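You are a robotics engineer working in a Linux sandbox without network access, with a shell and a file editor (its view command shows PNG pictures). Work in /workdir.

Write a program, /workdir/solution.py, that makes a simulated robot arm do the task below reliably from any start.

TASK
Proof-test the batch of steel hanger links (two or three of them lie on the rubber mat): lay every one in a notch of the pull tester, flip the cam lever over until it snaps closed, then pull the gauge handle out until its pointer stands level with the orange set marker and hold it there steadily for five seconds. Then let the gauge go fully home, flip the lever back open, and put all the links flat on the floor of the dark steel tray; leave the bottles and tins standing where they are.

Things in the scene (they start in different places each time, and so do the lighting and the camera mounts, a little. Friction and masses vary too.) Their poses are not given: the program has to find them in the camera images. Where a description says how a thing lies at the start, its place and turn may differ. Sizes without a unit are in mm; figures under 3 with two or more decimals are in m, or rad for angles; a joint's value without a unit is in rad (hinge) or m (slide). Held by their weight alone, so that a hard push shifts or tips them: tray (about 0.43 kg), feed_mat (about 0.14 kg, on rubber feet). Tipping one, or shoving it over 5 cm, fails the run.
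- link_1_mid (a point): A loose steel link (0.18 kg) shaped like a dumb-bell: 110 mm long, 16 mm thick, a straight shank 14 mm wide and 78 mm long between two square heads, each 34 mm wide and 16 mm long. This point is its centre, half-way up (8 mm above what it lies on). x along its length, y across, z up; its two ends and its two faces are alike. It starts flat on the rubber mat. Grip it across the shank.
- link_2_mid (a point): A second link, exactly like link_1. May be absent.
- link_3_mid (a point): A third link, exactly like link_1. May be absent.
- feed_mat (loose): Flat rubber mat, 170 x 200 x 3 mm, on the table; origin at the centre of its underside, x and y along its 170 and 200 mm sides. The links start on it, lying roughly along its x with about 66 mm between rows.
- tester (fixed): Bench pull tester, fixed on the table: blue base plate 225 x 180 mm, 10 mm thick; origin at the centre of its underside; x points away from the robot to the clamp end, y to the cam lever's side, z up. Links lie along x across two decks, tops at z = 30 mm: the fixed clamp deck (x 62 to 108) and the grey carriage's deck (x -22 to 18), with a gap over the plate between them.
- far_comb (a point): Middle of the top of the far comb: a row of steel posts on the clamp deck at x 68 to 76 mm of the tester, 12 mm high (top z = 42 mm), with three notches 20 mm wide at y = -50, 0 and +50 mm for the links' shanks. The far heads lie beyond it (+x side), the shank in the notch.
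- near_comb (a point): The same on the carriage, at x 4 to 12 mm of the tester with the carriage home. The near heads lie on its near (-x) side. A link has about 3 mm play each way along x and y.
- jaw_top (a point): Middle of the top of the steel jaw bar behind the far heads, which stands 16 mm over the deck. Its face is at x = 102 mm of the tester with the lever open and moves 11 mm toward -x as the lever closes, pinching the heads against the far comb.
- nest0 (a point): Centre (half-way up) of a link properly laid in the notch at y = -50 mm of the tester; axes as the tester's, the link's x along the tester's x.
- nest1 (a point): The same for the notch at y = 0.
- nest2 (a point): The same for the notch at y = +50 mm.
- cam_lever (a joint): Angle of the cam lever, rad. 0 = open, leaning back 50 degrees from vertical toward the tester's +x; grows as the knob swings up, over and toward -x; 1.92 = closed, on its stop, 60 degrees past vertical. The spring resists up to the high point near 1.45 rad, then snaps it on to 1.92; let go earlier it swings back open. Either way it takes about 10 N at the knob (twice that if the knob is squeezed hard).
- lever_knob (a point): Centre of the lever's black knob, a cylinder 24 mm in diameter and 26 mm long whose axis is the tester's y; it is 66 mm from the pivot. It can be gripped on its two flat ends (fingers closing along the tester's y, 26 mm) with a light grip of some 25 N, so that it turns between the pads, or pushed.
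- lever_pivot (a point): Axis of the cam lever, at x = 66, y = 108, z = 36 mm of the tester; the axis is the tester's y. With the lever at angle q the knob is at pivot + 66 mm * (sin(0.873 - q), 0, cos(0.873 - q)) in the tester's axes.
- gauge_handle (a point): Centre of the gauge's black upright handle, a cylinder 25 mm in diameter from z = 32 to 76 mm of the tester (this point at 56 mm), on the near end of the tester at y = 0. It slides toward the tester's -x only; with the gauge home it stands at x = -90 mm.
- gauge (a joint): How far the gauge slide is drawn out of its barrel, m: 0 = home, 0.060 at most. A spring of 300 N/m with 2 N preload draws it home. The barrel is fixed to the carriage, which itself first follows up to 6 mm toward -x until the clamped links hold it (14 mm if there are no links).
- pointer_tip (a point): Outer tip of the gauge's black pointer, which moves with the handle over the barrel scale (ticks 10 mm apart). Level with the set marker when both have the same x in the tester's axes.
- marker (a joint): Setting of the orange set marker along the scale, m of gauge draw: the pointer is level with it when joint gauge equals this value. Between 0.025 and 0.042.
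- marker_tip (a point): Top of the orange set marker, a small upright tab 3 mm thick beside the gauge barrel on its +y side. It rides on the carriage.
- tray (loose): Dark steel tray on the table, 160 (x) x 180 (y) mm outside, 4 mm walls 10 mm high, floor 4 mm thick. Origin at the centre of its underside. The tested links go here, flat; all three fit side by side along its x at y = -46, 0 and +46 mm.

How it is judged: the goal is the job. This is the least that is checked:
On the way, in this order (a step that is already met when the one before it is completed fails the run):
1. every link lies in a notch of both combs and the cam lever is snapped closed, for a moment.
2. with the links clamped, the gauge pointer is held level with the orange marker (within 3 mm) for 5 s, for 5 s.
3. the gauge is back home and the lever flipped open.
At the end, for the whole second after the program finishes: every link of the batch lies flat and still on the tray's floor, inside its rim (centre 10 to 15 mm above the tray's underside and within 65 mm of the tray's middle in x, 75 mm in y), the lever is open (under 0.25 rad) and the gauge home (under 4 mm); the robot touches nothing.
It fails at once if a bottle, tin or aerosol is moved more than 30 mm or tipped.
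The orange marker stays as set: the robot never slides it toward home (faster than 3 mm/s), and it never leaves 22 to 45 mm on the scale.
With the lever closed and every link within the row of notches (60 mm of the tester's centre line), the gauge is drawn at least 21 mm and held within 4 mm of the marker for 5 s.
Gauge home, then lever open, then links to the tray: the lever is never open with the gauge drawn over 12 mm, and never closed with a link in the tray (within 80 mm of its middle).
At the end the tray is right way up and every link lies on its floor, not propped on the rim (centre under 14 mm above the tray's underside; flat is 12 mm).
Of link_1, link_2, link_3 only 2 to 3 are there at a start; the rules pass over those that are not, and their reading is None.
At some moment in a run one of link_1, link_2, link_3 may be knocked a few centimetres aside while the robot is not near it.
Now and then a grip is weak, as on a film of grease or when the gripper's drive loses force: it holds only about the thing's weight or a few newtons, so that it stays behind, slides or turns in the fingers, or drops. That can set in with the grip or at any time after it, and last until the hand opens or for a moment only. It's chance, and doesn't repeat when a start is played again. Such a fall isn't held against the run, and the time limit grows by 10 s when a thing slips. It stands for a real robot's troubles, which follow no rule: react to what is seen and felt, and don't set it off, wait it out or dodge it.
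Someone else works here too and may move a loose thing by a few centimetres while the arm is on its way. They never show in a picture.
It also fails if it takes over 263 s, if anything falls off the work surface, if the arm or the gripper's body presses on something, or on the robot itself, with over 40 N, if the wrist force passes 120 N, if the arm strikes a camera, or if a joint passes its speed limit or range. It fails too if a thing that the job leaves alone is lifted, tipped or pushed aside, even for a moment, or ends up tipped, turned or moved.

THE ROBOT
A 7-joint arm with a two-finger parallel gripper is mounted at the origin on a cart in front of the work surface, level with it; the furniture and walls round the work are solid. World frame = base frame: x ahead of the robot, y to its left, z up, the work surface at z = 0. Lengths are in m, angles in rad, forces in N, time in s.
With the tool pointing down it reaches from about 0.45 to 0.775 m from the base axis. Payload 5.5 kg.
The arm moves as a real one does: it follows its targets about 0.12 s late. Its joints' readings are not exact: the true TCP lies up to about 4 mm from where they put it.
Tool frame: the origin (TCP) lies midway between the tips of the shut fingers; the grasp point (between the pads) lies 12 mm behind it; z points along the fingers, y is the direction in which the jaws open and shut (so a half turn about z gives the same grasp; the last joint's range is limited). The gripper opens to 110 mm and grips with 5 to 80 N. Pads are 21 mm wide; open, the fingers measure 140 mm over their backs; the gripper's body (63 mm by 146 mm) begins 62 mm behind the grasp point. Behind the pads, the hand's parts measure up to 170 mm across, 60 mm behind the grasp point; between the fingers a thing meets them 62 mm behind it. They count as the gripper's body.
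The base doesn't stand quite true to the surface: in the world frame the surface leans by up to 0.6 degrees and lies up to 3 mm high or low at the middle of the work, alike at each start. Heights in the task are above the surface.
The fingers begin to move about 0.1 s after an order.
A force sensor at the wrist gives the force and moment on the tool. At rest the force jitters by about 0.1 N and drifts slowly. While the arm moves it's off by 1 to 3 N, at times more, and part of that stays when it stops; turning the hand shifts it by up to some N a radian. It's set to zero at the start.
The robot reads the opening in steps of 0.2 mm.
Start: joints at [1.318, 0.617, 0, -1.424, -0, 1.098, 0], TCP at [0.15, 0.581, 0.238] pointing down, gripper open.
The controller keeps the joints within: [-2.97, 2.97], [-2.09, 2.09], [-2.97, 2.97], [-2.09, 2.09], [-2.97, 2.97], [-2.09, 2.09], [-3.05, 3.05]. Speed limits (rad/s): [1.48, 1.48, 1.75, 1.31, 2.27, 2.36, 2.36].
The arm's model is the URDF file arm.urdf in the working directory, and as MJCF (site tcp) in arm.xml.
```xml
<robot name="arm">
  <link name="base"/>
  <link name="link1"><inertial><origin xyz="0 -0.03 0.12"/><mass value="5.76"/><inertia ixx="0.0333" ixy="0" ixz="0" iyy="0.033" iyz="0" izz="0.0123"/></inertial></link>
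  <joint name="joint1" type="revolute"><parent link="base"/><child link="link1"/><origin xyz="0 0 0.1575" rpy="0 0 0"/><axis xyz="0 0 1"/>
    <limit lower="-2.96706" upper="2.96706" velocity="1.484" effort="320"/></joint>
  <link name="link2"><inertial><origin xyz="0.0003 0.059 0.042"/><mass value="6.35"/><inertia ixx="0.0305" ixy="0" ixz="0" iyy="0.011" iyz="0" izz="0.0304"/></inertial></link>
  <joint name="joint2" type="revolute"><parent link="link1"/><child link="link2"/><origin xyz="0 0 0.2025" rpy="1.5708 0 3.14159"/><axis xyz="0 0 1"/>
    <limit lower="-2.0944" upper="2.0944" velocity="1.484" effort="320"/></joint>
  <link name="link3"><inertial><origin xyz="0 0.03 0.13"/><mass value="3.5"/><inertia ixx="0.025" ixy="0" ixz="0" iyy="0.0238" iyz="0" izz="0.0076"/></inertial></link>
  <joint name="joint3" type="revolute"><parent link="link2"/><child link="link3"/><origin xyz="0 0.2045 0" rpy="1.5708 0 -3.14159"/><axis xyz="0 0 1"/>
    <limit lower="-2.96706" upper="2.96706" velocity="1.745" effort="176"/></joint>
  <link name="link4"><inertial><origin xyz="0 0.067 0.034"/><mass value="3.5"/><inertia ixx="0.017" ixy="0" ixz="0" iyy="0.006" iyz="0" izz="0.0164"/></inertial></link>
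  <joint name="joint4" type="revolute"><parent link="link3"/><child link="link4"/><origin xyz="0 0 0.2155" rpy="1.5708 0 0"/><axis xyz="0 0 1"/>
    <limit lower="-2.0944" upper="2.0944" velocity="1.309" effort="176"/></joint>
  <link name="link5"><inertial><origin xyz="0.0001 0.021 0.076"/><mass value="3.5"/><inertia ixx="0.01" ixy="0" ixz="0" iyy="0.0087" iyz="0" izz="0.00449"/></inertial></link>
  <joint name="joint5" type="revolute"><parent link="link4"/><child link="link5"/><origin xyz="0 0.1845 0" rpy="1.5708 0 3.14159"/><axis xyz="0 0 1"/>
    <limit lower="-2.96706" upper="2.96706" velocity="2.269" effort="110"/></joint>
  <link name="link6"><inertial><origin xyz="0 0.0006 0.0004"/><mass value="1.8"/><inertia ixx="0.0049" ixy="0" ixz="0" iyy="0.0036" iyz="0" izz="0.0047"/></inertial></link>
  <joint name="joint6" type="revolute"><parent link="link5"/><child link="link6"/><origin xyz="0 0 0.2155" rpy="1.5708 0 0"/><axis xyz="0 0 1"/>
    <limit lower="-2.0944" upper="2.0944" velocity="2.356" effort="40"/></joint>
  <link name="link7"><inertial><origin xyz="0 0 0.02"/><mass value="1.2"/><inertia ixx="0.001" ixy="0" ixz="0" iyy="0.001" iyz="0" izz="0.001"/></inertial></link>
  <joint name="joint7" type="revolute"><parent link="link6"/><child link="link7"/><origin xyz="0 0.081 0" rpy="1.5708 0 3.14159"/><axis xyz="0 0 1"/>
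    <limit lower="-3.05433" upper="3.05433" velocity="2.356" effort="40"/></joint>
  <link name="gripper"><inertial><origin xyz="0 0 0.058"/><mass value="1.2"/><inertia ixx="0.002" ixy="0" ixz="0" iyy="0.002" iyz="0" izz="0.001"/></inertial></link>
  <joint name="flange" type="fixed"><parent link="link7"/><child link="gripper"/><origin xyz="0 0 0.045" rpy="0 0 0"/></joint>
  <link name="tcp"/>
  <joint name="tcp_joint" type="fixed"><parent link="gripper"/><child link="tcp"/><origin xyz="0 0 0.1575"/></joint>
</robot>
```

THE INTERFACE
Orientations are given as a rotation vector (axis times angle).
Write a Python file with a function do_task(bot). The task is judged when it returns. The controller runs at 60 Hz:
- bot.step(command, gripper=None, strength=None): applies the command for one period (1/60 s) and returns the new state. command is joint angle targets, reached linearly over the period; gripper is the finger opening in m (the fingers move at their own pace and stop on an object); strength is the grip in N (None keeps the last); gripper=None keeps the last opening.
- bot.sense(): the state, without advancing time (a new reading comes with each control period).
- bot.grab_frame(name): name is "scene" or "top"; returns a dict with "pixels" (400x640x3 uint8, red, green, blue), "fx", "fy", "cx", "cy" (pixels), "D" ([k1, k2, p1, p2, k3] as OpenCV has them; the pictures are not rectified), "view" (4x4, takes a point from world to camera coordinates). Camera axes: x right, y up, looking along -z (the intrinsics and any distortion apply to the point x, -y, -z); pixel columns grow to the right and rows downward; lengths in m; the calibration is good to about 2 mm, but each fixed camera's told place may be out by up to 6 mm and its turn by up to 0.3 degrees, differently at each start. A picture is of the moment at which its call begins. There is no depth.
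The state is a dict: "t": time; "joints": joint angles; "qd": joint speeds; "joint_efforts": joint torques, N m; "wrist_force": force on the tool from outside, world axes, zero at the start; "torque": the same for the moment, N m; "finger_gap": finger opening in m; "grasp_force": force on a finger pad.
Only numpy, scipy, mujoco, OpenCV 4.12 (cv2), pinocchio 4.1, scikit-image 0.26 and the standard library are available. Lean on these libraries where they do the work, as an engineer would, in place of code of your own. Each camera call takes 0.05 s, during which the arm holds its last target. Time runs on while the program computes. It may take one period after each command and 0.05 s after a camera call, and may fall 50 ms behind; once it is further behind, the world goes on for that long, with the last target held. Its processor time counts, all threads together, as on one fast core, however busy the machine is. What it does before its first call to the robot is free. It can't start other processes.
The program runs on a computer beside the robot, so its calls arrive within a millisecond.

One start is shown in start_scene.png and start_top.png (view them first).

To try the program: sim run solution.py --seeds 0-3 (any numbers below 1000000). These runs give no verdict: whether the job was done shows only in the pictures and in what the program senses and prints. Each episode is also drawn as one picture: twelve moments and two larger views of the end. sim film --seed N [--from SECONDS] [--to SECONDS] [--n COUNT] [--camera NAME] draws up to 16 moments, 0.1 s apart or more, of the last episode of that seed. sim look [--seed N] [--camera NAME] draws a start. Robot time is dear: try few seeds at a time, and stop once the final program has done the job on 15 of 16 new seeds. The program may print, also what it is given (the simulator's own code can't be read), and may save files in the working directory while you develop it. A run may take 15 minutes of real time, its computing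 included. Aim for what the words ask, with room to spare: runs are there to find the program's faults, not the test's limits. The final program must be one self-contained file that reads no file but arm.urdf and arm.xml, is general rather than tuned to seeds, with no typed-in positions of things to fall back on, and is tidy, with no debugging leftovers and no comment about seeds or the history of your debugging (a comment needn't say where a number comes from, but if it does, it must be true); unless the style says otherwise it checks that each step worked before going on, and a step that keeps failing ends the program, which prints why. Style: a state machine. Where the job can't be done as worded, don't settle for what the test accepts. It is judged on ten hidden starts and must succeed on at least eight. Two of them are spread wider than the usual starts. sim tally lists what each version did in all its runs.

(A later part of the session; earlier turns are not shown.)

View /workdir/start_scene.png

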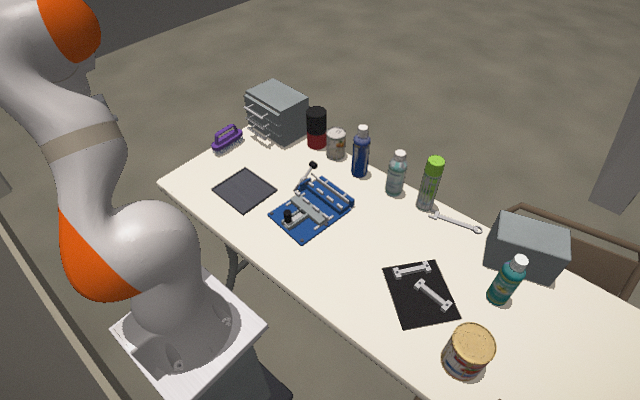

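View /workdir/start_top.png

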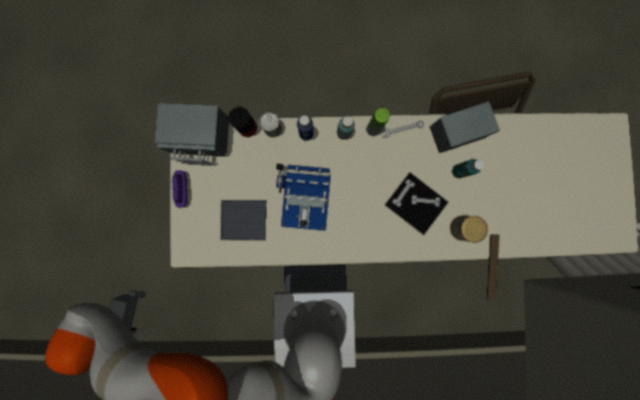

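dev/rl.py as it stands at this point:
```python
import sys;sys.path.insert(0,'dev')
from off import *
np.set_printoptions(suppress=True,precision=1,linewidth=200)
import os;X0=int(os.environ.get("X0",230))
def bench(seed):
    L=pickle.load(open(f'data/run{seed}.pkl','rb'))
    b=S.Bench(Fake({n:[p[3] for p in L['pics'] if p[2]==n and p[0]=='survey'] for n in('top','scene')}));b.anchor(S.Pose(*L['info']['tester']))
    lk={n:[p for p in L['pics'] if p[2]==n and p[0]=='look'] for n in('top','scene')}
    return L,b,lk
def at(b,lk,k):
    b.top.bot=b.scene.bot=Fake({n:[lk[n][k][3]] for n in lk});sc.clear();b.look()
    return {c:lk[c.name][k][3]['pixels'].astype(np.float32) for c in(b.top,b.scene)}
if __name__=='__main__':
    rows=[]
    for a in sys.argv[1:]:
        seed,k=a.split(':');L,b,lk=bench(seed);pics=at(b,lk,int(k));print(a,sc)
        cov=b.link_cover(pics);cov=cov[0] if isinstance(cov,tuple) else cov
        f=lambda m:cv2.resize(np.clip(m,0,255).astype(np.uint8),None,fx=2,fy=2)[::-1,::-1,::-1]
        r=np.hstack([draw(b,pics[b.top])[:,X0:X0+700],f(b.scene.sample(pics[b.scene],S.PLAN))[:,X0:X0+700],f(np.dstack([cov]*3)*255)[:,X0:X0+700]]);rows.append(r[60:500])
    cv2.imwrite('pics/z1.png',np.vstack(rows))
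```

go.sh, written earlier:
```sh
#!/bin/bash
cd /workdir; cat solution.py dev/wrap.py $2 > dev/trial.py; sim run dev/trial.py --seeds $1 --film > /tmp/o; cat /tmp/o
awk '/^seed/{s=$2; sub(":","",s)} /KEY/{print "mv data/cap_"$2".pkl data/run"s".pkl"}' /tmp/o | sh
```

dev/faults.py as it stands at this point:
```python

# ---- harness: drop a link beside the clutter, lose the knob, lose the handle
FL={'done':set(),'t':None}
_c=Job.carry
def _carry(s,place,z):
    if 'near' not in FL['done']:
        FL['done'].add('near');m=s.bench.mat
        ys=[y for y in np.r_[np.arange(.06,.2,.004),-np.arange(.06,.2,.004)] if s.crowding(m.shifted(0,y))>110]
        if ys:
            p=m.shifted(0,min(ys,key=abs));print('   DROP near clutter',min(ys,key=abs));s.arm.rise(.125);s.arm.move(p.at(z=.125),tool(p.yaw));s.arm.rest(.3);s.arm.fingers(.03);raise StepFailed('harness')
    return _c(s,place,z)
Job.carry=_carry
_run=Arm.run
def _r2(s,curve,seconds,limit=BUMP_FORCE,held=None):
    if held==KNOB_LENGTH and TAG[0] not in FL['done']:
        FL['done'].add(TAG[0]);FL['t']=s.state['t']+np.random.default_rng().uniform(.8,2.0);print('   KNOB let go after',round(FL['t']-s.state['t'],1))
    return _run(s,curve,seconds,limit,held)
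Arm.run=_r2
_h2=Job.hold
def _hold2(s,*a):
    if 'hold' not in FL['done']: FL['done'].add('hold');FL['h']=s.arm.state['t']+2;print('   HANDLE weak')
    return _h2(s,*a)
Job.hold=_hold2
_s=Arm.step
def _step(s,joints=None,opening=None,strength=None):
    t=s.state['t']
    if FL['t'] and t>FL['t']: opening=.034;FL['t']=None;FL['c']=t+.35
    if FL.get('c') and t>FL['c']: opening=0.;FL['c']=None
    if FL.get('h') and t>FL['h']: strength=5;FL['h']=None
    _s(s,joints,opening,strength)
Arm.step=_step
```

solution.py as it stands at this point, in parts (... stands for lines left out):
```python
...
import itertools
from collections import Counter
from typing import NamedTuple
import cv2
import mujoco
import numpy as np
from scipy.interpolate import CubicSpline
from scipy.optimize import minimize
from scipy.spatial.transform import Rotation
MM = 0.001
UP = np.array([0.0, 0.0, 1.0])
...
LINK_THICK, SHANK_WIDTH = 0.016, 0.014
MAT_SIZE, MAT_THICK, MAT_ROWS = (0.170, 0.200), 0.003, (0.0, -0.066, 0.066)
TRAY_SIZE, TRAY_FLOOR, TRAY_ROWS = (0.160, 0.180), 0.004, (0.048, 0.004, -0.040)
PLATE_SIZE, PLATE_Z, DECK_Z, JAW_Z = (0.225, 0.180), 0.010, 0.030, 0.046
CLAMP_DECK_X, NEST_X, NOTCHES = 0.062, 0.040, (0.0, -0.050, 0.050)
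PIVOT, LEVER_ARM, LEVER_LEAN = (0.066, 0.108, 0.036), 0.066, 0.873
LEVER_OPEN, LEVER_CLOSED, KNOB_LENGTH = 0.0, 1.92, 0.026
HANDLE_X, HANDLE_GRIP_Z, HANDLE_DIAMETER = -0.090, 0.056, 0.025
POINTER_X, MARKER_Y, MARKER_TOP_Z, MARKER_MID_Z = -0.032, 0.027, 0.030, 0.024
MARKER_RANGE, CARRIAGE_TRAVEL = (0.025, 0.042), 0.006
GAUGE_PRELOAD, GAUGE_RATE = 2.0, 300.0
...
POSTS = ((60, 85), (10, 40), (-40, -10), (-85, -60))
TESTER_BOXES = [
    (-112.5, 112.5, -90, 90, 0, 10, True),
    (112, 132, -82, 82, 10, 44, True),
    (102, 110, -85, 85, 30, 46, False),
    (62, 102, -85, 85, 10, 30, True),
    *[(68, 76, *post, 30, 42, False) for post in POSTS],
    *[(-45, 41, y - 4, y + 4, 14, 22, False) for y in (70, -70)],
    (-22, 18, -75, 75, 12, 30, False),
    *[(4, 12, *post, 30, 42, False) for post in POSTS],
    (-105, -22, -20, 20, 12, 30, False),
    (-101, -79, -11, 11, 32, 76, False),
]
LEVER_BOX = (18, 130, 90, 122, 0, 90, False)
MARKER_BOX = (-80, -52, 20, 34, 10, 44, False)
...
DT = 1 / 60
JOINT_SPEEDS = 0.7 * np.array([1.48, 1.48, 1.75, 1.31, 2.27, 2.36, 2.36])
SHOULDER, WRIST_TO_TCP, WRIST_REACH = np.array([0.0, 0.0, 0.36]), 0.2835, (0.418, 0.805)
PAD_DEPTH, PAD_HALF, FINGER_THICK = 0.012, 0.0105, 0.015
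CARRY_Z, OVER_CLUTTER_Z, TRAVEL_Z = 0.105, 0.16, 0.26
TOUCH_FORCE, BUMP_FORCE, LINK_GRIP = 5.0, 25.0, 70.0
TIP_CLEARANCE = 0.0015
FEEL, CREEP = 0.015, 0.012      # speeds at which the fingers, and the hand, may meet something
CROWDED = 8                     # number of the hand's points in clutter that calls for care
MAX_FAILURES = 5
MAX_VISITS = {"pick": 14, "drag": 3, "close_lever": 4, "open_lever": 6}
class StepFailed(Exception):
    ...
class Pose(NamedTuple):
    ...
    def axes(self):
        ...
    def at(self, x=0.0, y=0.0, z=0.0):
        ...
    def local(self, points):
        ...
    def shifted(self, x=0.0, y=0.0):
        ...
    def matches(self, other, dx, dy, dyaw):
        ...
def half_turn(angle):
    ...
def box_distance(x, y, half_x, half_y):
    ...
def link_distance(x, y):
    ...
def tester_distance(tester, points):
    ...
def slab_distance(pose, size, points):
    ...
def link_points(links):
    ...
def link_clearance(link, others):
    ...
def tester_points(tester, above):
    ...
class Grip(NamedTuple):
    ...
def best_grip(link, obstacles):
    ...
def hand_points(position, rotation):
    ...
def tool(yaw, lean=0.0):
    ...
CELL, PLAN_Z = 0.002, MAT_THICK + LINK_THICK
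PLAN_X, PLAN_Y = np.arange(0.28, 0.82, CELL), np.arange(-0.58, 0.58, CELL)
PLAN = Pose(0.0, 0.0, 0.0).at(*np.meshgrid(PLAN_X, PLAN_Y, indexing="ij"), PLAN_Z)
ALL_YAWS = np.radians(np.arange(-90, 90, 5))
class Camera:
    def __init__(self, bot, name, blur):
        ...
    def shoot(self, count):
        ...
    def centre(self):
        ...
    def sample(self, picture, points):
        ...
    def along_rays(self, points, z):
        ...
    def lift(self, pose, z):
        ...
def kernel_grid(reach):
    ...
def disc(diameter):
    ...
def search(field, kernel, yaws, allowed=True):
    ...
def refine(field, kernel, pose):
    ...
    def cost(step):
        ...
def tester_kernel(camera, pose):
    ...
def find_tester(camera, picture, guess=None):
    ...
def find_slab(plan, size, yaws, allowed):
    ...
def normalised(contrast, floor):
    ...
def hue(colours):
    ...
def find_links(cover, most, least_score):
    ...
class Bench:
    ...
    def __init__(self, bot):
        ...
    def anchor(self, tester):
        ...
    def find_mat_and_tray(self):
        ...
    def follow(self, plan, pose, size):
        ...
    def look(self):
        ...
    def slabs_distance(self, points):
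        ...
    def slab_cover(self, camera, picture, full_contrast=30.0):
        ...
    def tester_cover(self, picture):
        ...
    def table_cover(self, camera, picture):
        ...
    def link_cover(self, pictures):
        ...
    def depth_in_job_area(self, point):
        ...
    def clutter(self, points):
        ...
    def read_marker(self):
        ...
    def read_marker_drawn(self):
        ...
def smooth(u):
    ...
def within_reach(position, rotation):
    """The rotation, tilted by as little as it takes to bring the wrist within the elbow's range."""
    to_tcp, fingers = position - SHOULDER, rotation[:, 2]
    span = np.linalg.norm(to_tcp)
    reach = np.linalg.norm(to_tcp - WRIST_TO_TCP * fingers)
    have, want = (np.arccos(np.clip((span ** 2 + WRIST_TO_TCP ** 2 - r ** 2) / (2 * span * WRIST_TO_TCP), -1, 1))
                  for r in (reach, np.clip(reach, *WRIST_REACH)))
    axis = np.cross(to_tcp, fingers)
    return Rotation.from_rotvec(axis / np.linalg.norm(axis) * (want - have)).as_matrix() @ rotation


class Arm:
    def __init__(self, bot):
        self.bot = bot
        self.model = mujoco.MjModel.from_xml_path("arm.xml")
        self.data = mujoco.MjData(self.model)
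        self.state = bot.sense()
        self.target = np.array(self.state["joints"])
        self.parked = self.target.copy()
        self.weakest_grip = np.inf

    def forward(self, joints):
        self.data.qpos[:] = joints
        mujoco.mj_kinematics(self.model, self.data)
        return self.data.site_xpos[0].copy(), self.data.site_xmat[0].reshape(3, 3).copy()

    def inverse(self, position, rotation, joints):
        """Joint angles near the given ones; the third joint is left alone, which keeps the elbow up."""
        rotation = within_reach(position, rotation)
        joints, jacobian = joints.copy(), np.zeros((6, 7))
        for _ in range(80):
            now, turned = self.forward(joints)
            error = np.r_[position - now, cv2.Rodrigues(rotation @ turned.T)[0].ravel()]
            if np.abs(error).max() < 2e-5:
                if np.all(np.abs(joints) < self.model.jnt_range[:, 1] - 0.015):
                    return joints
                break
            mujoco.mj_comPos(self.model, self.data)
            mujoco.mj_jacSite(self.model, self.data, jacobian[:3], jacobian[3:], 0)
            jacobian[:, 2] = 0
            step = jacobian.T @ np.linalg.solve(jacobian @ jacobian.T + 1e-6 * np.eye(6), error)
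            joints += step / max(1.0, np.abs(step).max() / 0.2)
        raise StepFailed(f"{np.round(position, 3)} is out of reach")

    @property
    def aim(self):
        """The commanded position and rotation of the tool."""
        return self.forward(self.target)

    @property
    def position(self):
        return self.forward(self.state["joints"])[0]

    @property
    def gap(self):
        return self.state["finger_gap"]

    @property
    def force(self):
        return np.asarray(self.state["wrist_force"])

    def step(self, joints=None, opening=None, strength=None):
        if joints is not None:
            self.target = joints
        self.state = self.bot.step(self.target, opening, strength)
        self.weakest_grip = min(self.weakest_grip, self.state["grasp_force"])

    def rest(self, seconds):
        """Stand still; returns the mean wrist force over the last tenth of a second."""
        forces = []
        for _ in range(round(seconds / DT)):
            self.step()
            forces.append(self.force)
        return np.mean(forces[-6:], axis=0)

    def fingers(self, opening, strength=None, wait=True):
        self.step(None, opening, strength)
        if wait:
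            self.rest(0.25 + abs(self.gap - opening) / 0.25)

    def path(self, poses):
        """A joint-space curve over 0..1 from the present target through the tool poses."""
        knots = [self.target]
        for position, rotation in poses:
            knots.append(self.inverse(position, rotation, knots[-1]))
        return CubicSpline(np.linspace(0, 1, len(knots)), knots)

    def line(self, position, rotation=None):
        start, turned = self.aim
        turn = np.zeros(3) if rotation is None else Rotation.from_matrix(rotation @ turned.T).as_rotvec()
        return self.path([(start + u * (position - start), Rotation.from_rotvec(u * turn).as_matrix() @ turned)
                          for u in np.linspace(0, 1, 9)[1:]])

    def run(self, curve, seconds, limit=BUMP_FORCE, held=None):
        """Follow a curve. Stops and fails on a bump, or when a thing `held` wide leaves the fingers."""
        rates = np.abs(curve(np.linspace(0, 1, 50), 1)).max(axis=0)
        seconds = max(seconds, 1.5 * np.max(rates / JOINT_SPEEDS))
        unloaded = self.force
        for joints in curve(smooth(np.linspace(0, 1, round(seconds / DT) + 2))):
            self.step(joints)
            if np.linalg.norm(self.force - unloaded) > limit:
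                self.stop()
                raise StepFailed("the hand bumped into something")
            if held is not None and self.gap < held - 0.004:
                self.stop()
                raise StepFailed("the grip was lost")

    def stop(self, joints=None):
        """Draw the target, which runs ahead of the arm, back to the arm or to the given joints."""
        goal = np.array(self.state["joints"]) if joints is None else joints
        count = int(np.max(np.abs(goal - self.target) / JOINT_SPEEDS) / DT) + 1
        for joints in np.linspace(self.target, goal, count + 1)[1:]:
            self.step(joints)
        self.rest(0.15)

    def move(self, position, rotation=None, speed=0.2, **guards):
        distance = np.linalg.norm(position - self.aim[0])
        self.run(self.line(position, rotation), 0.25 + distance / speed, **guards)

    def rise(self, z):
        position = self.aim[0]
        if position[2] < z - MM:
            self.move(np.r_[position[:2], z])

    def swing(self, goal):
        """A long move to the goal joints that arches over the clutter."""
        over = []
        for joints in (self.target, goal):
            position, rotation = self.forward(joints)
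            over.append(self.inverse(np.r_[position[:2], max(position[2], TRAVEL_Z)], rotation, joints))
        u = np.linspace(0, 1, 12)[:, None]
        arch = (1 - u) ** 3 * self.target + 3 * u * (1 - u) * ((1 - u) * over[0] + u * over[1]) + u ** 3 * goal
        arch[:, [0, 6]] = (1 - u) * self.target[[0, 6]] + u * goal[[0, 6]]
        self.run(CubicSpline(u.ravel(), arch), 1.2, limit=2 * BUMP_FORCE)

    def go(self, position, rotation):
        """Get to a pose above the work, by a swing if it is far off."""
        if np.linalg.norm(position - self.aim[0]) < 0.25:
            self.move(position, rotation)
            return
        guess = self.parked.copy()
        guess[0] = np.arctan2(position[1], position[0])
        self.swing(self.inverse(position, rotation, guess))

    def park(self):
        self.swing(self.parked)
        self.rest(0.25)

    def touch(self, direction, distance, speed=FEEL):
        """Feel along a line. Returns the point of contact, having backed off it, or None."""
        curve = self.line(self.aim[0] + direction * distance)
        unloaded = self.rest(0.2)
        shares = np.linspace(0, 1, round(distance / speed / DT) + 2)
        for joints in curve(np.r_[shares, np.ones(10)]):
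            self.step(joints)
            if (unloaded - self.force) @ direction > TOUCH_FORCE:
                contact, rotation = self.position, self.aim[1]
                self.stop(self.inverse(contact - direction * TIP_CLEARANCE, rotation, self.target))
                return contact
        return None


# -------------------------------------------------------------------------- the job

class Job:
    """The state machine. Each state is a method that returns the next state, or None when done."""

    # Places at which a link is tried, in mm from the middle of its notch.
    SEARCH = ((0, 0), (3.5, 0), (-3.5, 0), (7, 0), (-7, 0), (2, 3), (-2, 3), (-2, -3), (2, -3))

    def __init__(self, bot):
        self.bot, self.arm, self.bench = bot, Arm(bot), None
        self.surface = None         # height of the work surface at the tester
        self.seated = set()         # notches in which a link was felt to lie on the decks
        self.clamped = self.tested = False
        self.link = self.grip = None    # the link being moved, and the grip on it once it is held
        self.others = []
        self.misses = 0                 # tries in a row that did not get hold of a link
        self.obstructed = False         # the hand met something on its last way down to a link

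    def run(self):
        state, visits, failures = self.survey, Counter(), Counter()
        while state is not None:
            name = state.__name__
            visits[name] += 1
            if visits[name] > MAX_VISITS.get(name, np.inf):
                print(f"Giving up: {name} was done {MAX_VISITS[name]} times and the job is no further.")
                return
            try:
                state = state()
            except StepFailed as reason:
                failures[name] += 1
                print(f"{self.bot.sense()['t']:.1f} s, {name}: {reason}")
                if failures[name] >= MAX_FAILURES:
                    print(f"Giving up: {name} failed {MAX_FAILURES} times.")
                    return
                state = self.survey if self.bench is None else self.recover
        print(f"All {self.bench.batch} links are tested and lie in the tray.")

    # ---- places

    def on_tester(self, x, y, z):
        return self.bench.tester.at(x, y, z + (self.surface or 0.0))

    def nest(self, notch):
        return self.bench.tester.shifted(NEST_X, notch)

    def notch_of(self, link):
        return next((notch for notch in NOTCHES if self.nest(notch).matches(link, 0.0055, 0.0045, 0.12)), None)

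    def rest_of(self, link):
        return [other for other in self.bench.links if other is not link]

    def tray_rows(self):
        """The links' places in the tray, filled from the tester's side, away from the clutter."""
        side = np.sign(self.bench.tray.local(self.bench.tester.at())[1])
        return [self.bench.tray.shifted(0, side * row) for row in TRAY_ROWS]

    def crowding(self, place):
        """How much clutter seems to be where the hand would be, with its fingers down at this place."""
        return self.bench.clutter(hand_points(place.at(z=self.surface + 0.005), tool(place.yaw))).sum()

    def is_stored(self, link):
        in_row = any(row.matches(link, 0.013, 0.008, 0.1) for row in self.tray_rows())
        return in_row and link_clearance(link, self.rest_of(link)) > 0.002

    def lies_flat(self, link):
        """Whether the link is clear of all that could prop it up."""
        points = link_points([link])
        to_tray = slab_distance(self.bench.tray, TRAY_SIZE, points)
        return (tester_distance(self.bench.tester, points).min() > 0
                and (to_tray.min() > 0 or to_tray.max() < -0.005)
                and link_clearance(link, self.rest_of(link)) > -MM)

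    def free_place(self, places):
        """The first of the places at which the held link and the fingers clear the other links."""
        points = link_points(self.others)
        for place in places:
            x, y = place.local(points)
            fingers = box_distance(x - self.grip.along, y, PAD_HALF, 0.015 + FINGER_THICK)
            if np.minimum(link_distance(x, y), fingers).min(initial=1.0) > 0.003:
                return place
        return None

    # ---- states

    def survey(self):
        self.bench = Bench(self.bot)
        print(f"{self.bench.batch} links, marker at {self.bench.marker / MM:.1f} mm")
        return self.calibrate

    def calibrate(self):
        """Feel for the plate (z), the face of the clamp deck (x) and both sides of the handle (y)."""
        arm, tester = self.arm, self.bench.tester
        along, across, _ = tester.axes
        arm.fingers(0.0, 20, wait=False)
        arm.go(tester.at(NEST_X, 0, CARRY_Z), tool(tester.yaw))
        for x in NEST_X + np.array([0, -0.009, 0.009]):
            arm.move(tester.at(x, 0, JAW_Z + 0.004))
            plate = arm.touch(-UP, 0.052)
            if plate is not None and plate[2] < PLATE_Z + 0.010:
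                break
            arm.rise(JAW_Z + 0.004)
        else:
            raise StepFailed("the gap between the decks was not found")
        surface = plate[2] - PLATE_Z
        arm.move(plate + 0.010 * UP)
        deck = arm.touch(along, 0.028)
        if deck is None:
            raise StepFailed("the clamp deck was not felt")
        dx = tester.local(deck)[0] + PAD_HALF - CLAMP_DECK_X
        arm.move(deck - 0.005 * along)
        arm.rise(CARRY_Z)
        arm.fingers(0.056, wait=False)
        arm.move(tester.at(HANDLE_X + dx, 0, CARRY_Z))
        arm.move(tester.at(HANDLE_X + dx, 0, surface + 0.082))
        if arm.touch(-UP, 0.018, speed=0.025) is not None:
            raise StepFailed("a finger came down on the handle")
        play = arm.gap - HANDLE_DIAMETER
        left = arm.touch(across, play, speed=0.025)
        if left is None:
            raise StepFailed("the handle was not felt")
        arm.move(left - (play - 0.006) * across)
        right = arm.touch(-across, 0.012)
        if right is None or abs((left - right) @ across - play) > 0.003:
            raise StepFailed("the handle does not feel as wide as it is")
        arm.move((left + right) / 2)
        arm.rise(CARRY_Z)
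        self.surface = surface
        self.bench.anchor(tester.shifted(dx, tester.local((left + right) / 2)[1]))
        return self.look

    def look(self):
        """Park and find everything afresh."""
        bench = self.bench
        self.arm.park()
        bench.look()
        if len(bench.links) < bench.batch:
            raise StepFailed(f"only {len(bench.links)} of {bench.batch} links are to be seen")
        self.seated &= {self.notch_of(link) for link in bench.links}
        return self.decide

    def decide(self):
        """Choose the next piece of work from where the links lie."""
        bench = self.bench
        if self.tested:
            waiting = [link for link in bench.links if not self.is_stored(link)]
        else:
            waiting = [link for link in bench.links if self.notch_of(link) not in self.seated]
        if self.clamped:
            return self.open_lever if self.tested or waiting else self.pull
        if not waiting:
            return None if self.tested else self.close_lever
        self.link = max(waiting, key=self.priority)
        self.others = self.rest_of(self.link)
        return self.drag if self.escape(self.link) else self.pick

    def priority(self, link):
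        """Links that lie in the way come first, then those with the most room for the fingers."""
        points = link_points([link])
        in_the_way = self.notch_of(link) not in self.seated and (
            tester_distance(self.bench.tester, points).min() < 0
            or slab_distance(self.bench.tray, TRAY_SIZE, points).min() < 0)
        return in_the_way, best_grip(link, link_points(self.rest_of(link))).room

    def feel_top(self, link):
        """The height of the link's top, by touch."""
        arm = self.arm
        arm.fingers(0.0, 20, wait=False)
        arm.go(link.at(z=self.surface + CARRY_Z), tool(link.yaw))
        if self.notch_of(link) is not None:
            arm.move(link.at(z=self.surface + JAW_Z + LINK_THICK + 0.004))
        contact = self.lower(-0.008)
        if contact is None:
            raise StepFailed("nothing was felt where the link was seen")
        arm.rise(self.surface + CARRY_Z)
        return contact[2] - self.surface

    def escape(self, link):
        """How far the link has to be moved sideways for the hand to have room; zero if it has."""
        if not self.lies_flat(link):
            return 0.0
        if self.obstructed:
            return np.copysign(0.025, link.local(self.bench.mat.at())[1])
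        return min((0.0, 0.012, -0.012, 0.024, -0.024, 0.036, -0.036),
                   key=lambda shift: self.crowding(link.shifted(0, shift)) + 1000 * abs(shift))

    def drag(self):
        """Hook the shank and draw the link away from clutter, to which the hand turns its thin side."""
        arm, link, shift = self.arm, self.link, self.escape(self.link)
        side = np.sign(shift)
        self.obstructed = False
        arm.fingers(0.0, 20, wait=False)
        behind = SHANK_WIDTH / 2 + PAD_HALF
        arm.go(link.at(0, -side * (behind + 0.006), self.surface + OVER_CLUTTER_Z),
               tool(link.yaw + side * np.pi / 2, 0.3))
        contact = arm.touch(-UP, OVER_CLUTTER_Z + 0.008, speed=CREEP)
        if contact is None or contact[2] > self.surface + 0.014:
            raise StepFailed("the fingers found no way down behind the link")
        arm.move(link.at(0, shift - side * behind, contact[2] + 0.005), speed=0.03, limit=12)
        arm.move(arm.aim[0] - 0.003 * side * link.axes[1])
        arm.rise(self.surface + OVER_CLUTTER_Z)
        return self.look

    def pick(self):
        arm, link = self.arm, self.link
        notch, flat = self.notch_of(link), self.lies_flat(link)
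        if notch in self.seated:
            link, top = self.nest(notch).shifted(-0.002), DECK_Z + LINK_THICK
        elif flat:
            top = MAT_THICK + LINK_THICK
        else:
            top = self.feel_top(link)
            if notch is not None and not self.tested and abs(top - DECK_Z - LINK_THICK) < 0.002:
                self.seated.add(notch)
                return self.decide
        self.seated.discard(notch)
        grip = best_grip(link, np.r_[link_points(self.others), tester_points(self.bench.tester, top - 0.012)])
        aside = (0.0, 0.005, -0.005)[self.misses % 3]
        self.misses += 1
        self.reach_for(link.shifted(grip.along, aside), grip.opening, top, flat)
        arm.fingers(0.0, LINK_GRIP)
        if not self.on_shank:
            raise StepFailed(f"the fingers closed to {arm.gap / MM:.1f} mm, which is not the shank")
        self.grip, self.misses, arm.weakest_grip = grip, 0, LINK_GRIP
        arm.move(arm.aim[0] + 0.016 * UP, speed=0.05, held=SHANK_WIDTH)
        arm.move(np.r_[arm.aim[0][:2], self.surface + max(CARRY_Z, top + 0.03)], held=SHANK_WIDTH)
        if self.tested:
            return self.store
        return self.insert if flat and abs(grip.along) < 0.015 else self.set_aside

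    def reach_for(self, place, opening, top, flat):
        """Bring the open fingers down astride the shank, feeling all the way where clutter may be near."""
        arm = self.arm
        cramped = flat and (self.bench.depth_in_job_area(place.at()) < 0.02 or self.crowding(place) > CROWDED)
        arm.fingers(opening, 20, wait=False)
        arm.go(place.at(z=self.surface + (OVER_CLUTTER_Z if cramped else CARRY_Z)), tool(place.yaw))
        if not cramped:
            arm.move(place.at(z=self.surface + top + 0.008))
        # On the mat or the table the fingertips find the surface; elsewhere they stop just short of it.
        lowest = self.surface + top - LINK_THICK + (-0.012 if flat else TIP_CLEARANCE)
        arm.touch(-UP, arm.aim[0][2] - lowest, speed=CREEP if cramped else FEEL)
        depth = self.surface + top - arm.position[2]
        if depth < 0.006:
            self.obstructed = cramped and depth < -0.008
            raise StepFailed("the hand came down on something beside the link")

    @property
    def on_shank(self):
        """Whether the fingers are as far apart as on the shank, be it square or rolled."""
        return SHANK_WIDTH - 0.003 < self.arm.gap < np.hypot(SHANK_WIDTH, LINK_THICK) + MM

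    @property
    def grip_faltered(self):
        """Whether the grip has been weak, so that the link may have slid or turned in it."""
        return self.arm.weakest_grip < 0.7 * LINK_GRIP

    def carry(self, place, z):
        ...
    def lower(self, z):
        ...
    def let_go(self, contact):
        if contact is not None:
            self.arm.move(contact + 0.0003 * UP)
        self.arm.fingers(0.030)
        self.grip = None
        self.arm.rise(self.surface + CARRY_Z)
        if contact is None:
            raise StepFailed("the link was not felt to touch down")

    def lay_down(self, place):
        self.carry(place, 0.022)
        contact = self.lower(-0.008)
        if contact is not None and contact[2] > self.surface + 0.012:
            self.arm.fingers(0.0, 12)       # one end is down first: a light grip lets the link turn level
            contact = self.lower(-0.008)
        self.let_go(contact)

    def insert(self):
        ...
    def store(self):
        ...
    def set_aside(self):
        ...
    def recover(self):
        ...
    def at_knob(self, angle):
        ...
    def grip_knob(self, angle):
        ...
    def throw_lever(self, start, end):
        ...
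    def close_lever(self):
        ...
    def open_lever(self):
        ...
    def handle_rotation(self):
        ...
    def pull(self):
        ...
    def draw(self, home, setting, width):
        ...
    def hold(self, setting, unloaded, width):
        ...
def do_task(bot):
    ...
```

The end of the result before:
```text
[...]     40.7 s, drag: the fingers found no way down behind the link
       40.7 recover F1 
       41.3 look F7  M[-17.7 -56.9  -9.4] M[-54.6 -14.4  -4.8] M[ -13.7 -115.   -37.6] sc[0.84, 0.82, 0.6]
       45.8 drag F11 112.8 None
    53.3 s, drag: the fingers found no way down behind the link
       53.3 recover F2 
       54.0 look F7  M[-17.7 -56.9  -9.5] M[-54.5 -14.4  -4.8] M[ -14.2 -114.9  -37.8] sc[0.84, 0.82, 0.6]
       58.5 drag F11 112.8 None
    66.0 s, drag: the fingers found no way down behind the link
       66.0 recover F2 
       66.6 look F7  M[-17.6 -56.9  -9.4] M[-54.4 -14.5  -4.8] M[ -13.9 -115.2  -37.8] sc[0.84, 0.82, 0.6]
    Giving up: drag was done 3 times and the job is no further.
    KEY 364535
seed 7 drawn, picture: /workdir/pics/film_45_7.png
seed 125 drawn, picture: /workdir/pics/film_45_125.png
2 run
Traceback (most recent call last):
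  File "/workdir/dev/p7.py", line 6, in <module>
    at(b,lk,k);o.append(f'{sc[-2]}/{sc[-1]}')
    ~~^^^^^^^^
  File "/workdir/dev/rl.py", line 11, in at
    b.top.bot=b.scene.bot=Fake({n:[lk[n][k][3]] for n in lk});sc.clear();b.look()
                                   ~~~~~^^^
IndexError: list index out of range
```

```bash
cd /workdir; X0=460 python dev/rl.py 125:-1 7:-1; sim film --seed 125 --from 56 --to 59 --n 2
```

View /workdir/pics/z1.png

```text
125:-1 [0.3, 0.33, 0.83, 0.61]
7:-1 [0.25, 0.33, 0.82, 0.81, 0.6]
picture: /workdir/pics/part_1_125.png
```

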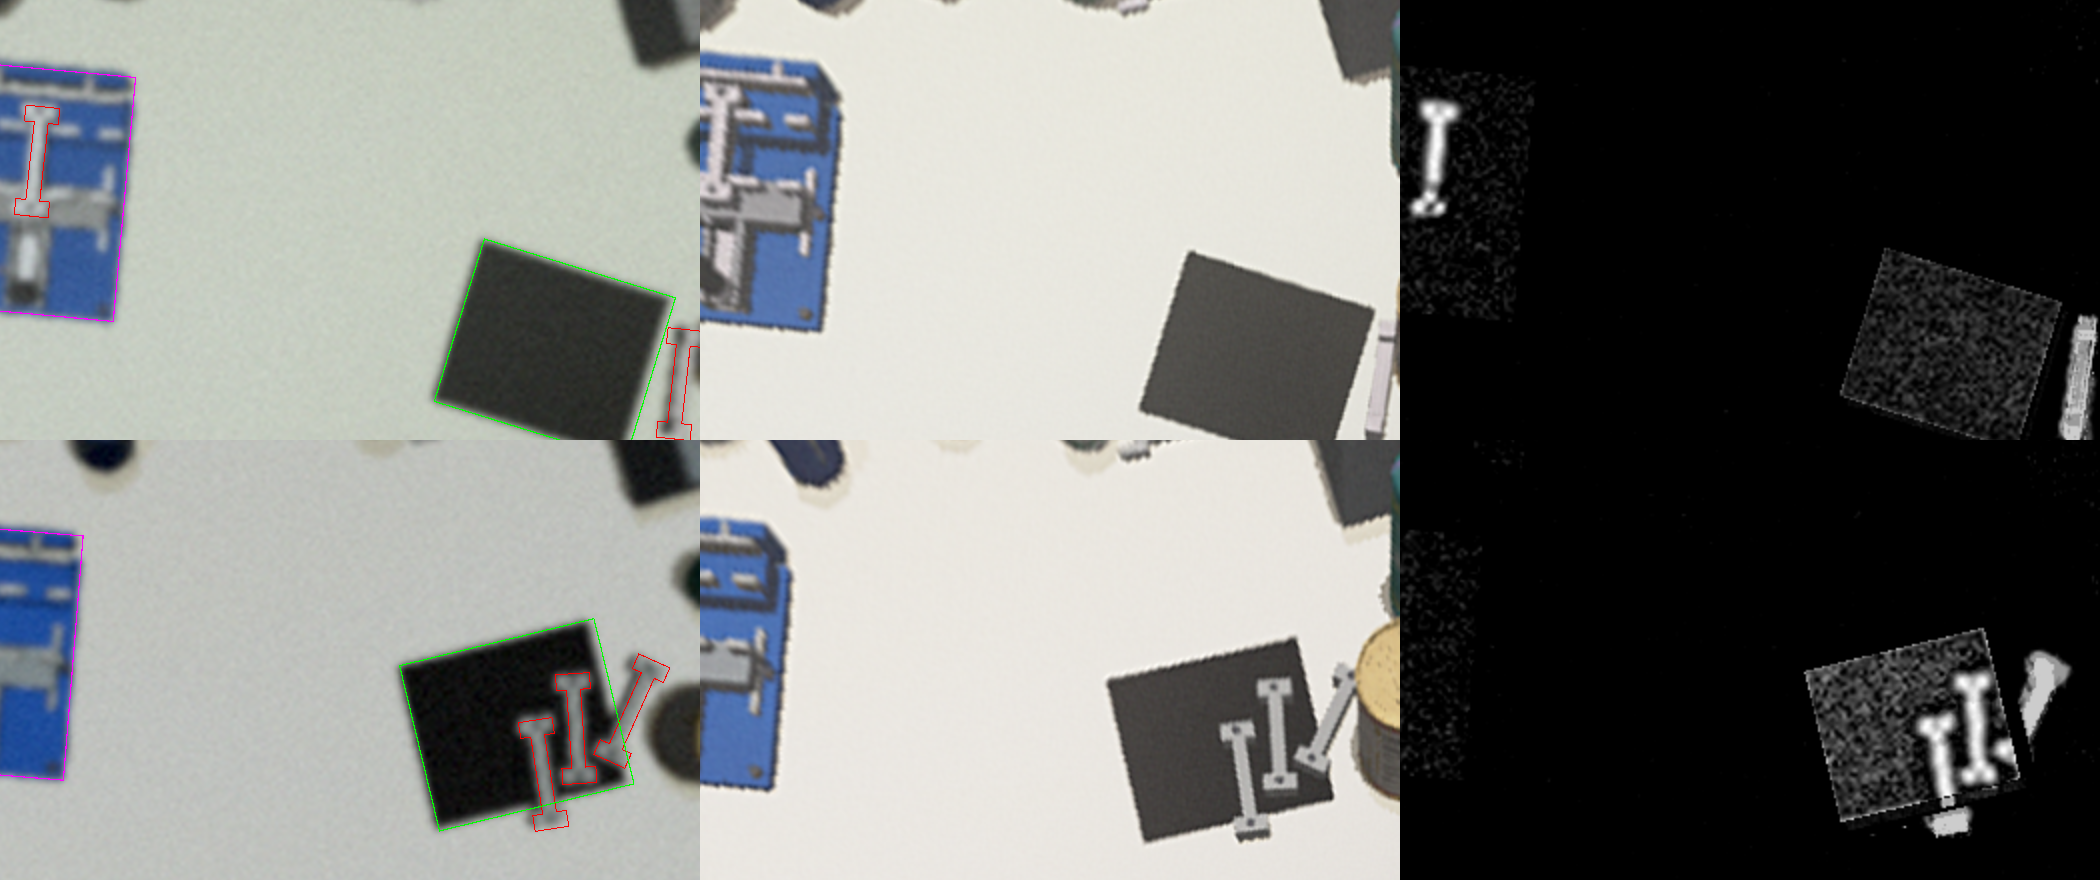

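```bash
cd /workdir; python - <<'E'
exec(open('dev/ed.py').read())
between("        side = np.sign(shift)\n","        arm.move(arm.aim[0] - 0.003 * side",'''        side, behind = np.sign(shift), SHANK_WIDTH / 2 + PAD_HALF
        hooks = [link.shifted(along, -side * (behind + 0.005)) for along in (0.0, 0.018, -0.018)]
        finger = np.mgrid[-20:21:4, -16:17:4, 40:101:30].reshape(3, -1) * MM
        hook = sorted(hooks, key=lambda hook: self.bench.clutter(hook.at(*finger)).sum() // CROWDED)[self.misses % 3]
        self.misses += 1
        arm.fingers(0.0, 20, wait=False)
        arm.go(hook.at(z=self.surface + OVER_CLUTTER_Z), tool(link.yaw + side * np.pi / 2, 0.3))
        contact = arm.touch(-UP, OVER_CLUTTER_Z + 0.008, speed=CREEP)
        if contact is None or contact[2] > self.surface + 0.014:
            raise StepFailed("the fingers found no way down behind the link")
        self.misses, self.obstructed = 0, False
        arm.move(hook.at(0, shift + side * 0.005, contact[2] + 0.005), speed=0.03, limit=12)
''')
rep('"drag": 3','"drag": 5')
rep('''        if self.tested:
            return self.store
''','''        if self.on_edge:
            return self.set_aside
        if self.tested:
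            return self.store
''')
rep('''    @property
    def grip_faltered''','''    @property
    def on_edge(self):
        """Whether the fingers are on the shank's faces rather than its sides."""
        return self.arm.gap > (SHANK_WIDTH + LINK_THICK) / 2

    @property
    def grip_faltered''')
rep('''        self.arm.fingers(0.030)
        self.grip = None
        self.arm.rise(self.surface + CARRY_Z)
''','''        if self.on_edge:
            self.topple()
        else:
            self.arm.fingers(0.030)
        self.grip = None
        self.arm.rise(self.surface + CARRY_Z)
''')
rep('''    def lay_down(self''','''    def topple(self):
        """Release a link that stands on its edge and push it over with one finger, toward the tester."""
        arm = self.arm
        position, rotation = arm.aim
        across = rotation[:, 1] * np.sign(rotation[:, 1] @ (self.bench.tester.at() - position))
        arm.fingers(0.07)
        self.grip = None
        arm.move(position + 0.017 * UP)
        arm.move(position + 0.017 * UP + 0.05 * across, speed=0.05)

    def lay_down(self''')
rep('''then those with the most room for the fingers."""''','''then those with room for the fingers, outermost first."""''')
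rep("        return in_the_way, best_grip(link, link_points(self.rest_of(link))).room\n",'''        room = min(best_grip(link, link_points(self.rest_of(link))).room, 0.008)
        return in_the_way, room, -self.bench.depth_in_job_area(link.at())
''')
save()
s=open('dev/faults.py').read()
s=s.replace("s.arm.rise(.125);s.arm.move(p.at(z=.125),tool(p.yaw));","s.arm.rise(.125);s.arm.move(p.at(z=.125),tool(p.yaw));s.arm.move(p.at(z=.055),speed=.08);").replace(">110",">70")
s=s.replace("    return _c(s,place,z)","""    if s.tested and 'edge' not in FL['done']:
        FL['done'].add('edge');m=s.bench.mat;print('   STAND on edge');R=Rotation.from_rotvec(m.axes[0]*1.15*np.sign(m.local(s.bench.tester.at())[1])*-1).as_matrix()@tool(m.yaw)
        s.arm.move(m.at(z=.15),tool(m.yaw));s.arm.move(m.at(z=.12),R,speed=.02);s.arm.move(m.at(z=.048),R,speed=.06);s.arm.rest(.3);s.arm.fingers(.03);s.arm.move(m.at(z=.15),R);s.arm.move(m.at(z=.16),tool(m.yaw));raise StepFailed('harness')
    return _c(s,place,z)""")
open('dev/faults.py','w').write(s)
E
dev/go.sh 125 dev/faults.py
```

```text
seed 125: stopped at 283.01 s: out of time (283.01 s, 15.8 s of it while the program computed)
  peaks (forces smoothed over 0.04 s; joint_speed as a share of its limit): {'wrist_N': 26.57, 'joint_speed': 0.7}; upsets: ['tray was moved 32 mm at 3.1 s']
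  printed:
    2 links, marker at 39.4 mm
        0.0 survey F0 
        2.1 calibrate F39 shift [array([1.3, 1.4]), array([-4.4,  1.4])] z 1.1 [0.558, 0.085, -0.092]
       15.9 look F7  M[-16.1  60.6  -1.9] M[ -9.8 -31.3  80.2] sc[0.91, 0.89]
       18.8 pick F32 0.9 [18.  0. 50.]
       DROP near clutter -0.08400000000000002
       26.7 insert F5 
    30.4 s, insert: harness
       30.4 recover F3 
       32.1 look F8  M[-16.1  61.7  -1.9] M[  3.2 -84.5   2.8] sc[0.91, 0.59]
       36.6 drag F24 -0.2 None
       56.7 look F6  M[  1.8 -70.8   1.7] M[-16.5  60.5  -2. ] sc[0.91, 0.91]
       61.3 pick F28 0.8 [18.  0. 50.] WEAK4x35
    68.7 s, pick: the grip was lost
       68.7 recover F4 
       70.6 look F8  M[-16.6  60.6  -1.6] M[  2.2 -75.6   1.5] sc[0.9, 0.89]
       75.1 pick F27 0.8 [18.  0. 50.] WEAK12x9
    83.2 s, pick: the grip was lost
       83.2 recover F3 
       84.7 look F8  M[-15.9  61.9  -1.9] M[ -2.8 -81.1   6. ] sc[0.9, 0.72]
       89.2 pick F24 0.7 [18.  0. 50.]
      108.1 insert F34 [40.  -0.  31.4]
      115.2 look F8  M[-16.   60.2  -1.6] T[42.1  0.1  0.3] sc[0.91, 0.85]
      118.3 pick F33 1.6 [18.  0. 50.]
      126.0 insert F35 [ 39.9 -50.   31.1]
      132.2 look F8  T[42.1  0.3  0.1] T[ 41.3 -50.1  -1.7] sc[0.85, 0.85]
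       KNOB let go after 1.7
      135.3 close_lever F27 
    140.9 s, close_lever: the grip was lost
      140.9 recover F3 
      142.5 look F9  T[39.9  0.9 -0.4] T[ 40.7 -50.3  -1.3] sc[0.86, 0.85]
      145.3 close_lever F27 
      153.1 look F9  T[ 39.9 -50.3  -1.7] T[40.1  1.3 -1. ] sc[0.82, 0.81]
       marker top 39.4 scene 39.6
       HANDLE weak
      155.9 pull F14 [-88.4  -9.4  48.5]
    168.1 s, pull: the handle slipped during the hold
      168.1 recover F4 
      169.9 look F9  T[ 41.1 -50.2  -1.9] T[40.3  1.2 -0.7] sc[0.8, 0.78]
       marker top 39.4 scene 39.6
    Held the gauge at 39.5 mm (13.4 N) for 6 s
      172.3 pull F14 [-88.3  -9.4  48.5]
       KNOB let go after 1.0
      191.0 open_lever F21 
    195.2 s, open_lever: the grip was lost
      195.2 recover F3 
      196.7 look F8  T[ 38.7 -50.2  -1.8] T[37.7  1.3 -0.9] sc[0.82, 0.8]
      199.5 open_lever F27 
      207.0 look F8  T[ 38.6 -50.2  -1.8] T[37.9  1.3 -1. ] sc[0.82, 0.8]
      209.8 pick F9 None [10.3  0.  40. ]
       STAND on edge
      215.7 store F6  [10.3  0.  40. ]
    225.2 s, store: harness
      225.2 recover F3 
      225.5 look F7  T[37.7  1.3 -1. ] M[ 19.4 -19.1  -3.1] sc[0.83, 0.76]
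      229.9 pick F29 1.1 [18.  0. 50.]
      237.7 set_aside F36 2.5 None
      244.1 look F8  T[37.7  1.3 -1. ] M[-0.8 -6.   0. ] sc[0.82, 0.75]
      248.3 pick F7 None [15.5  0.  50. ]
      254.2 store F34 6.5 None
      259.6 look F9  Y[ -1.4 -44.6   0.5] M[-1.1 -6.  -0.4] sc[0.89, 0.75]
      262.1 pick F32 1.3 [18.  0. 50.]
      269.8 set_aside F32 2.8 None
      276.1 look F7  Y[ -1.3 -44.8   0.7] M[-0.4 -5.7  0.2] sc[0.89, 0.74]
      280.4 pick F7  None
    KEY 176700
seed 125 drawn, picture: /workdir/pics/film_46_125.png
1 run
```

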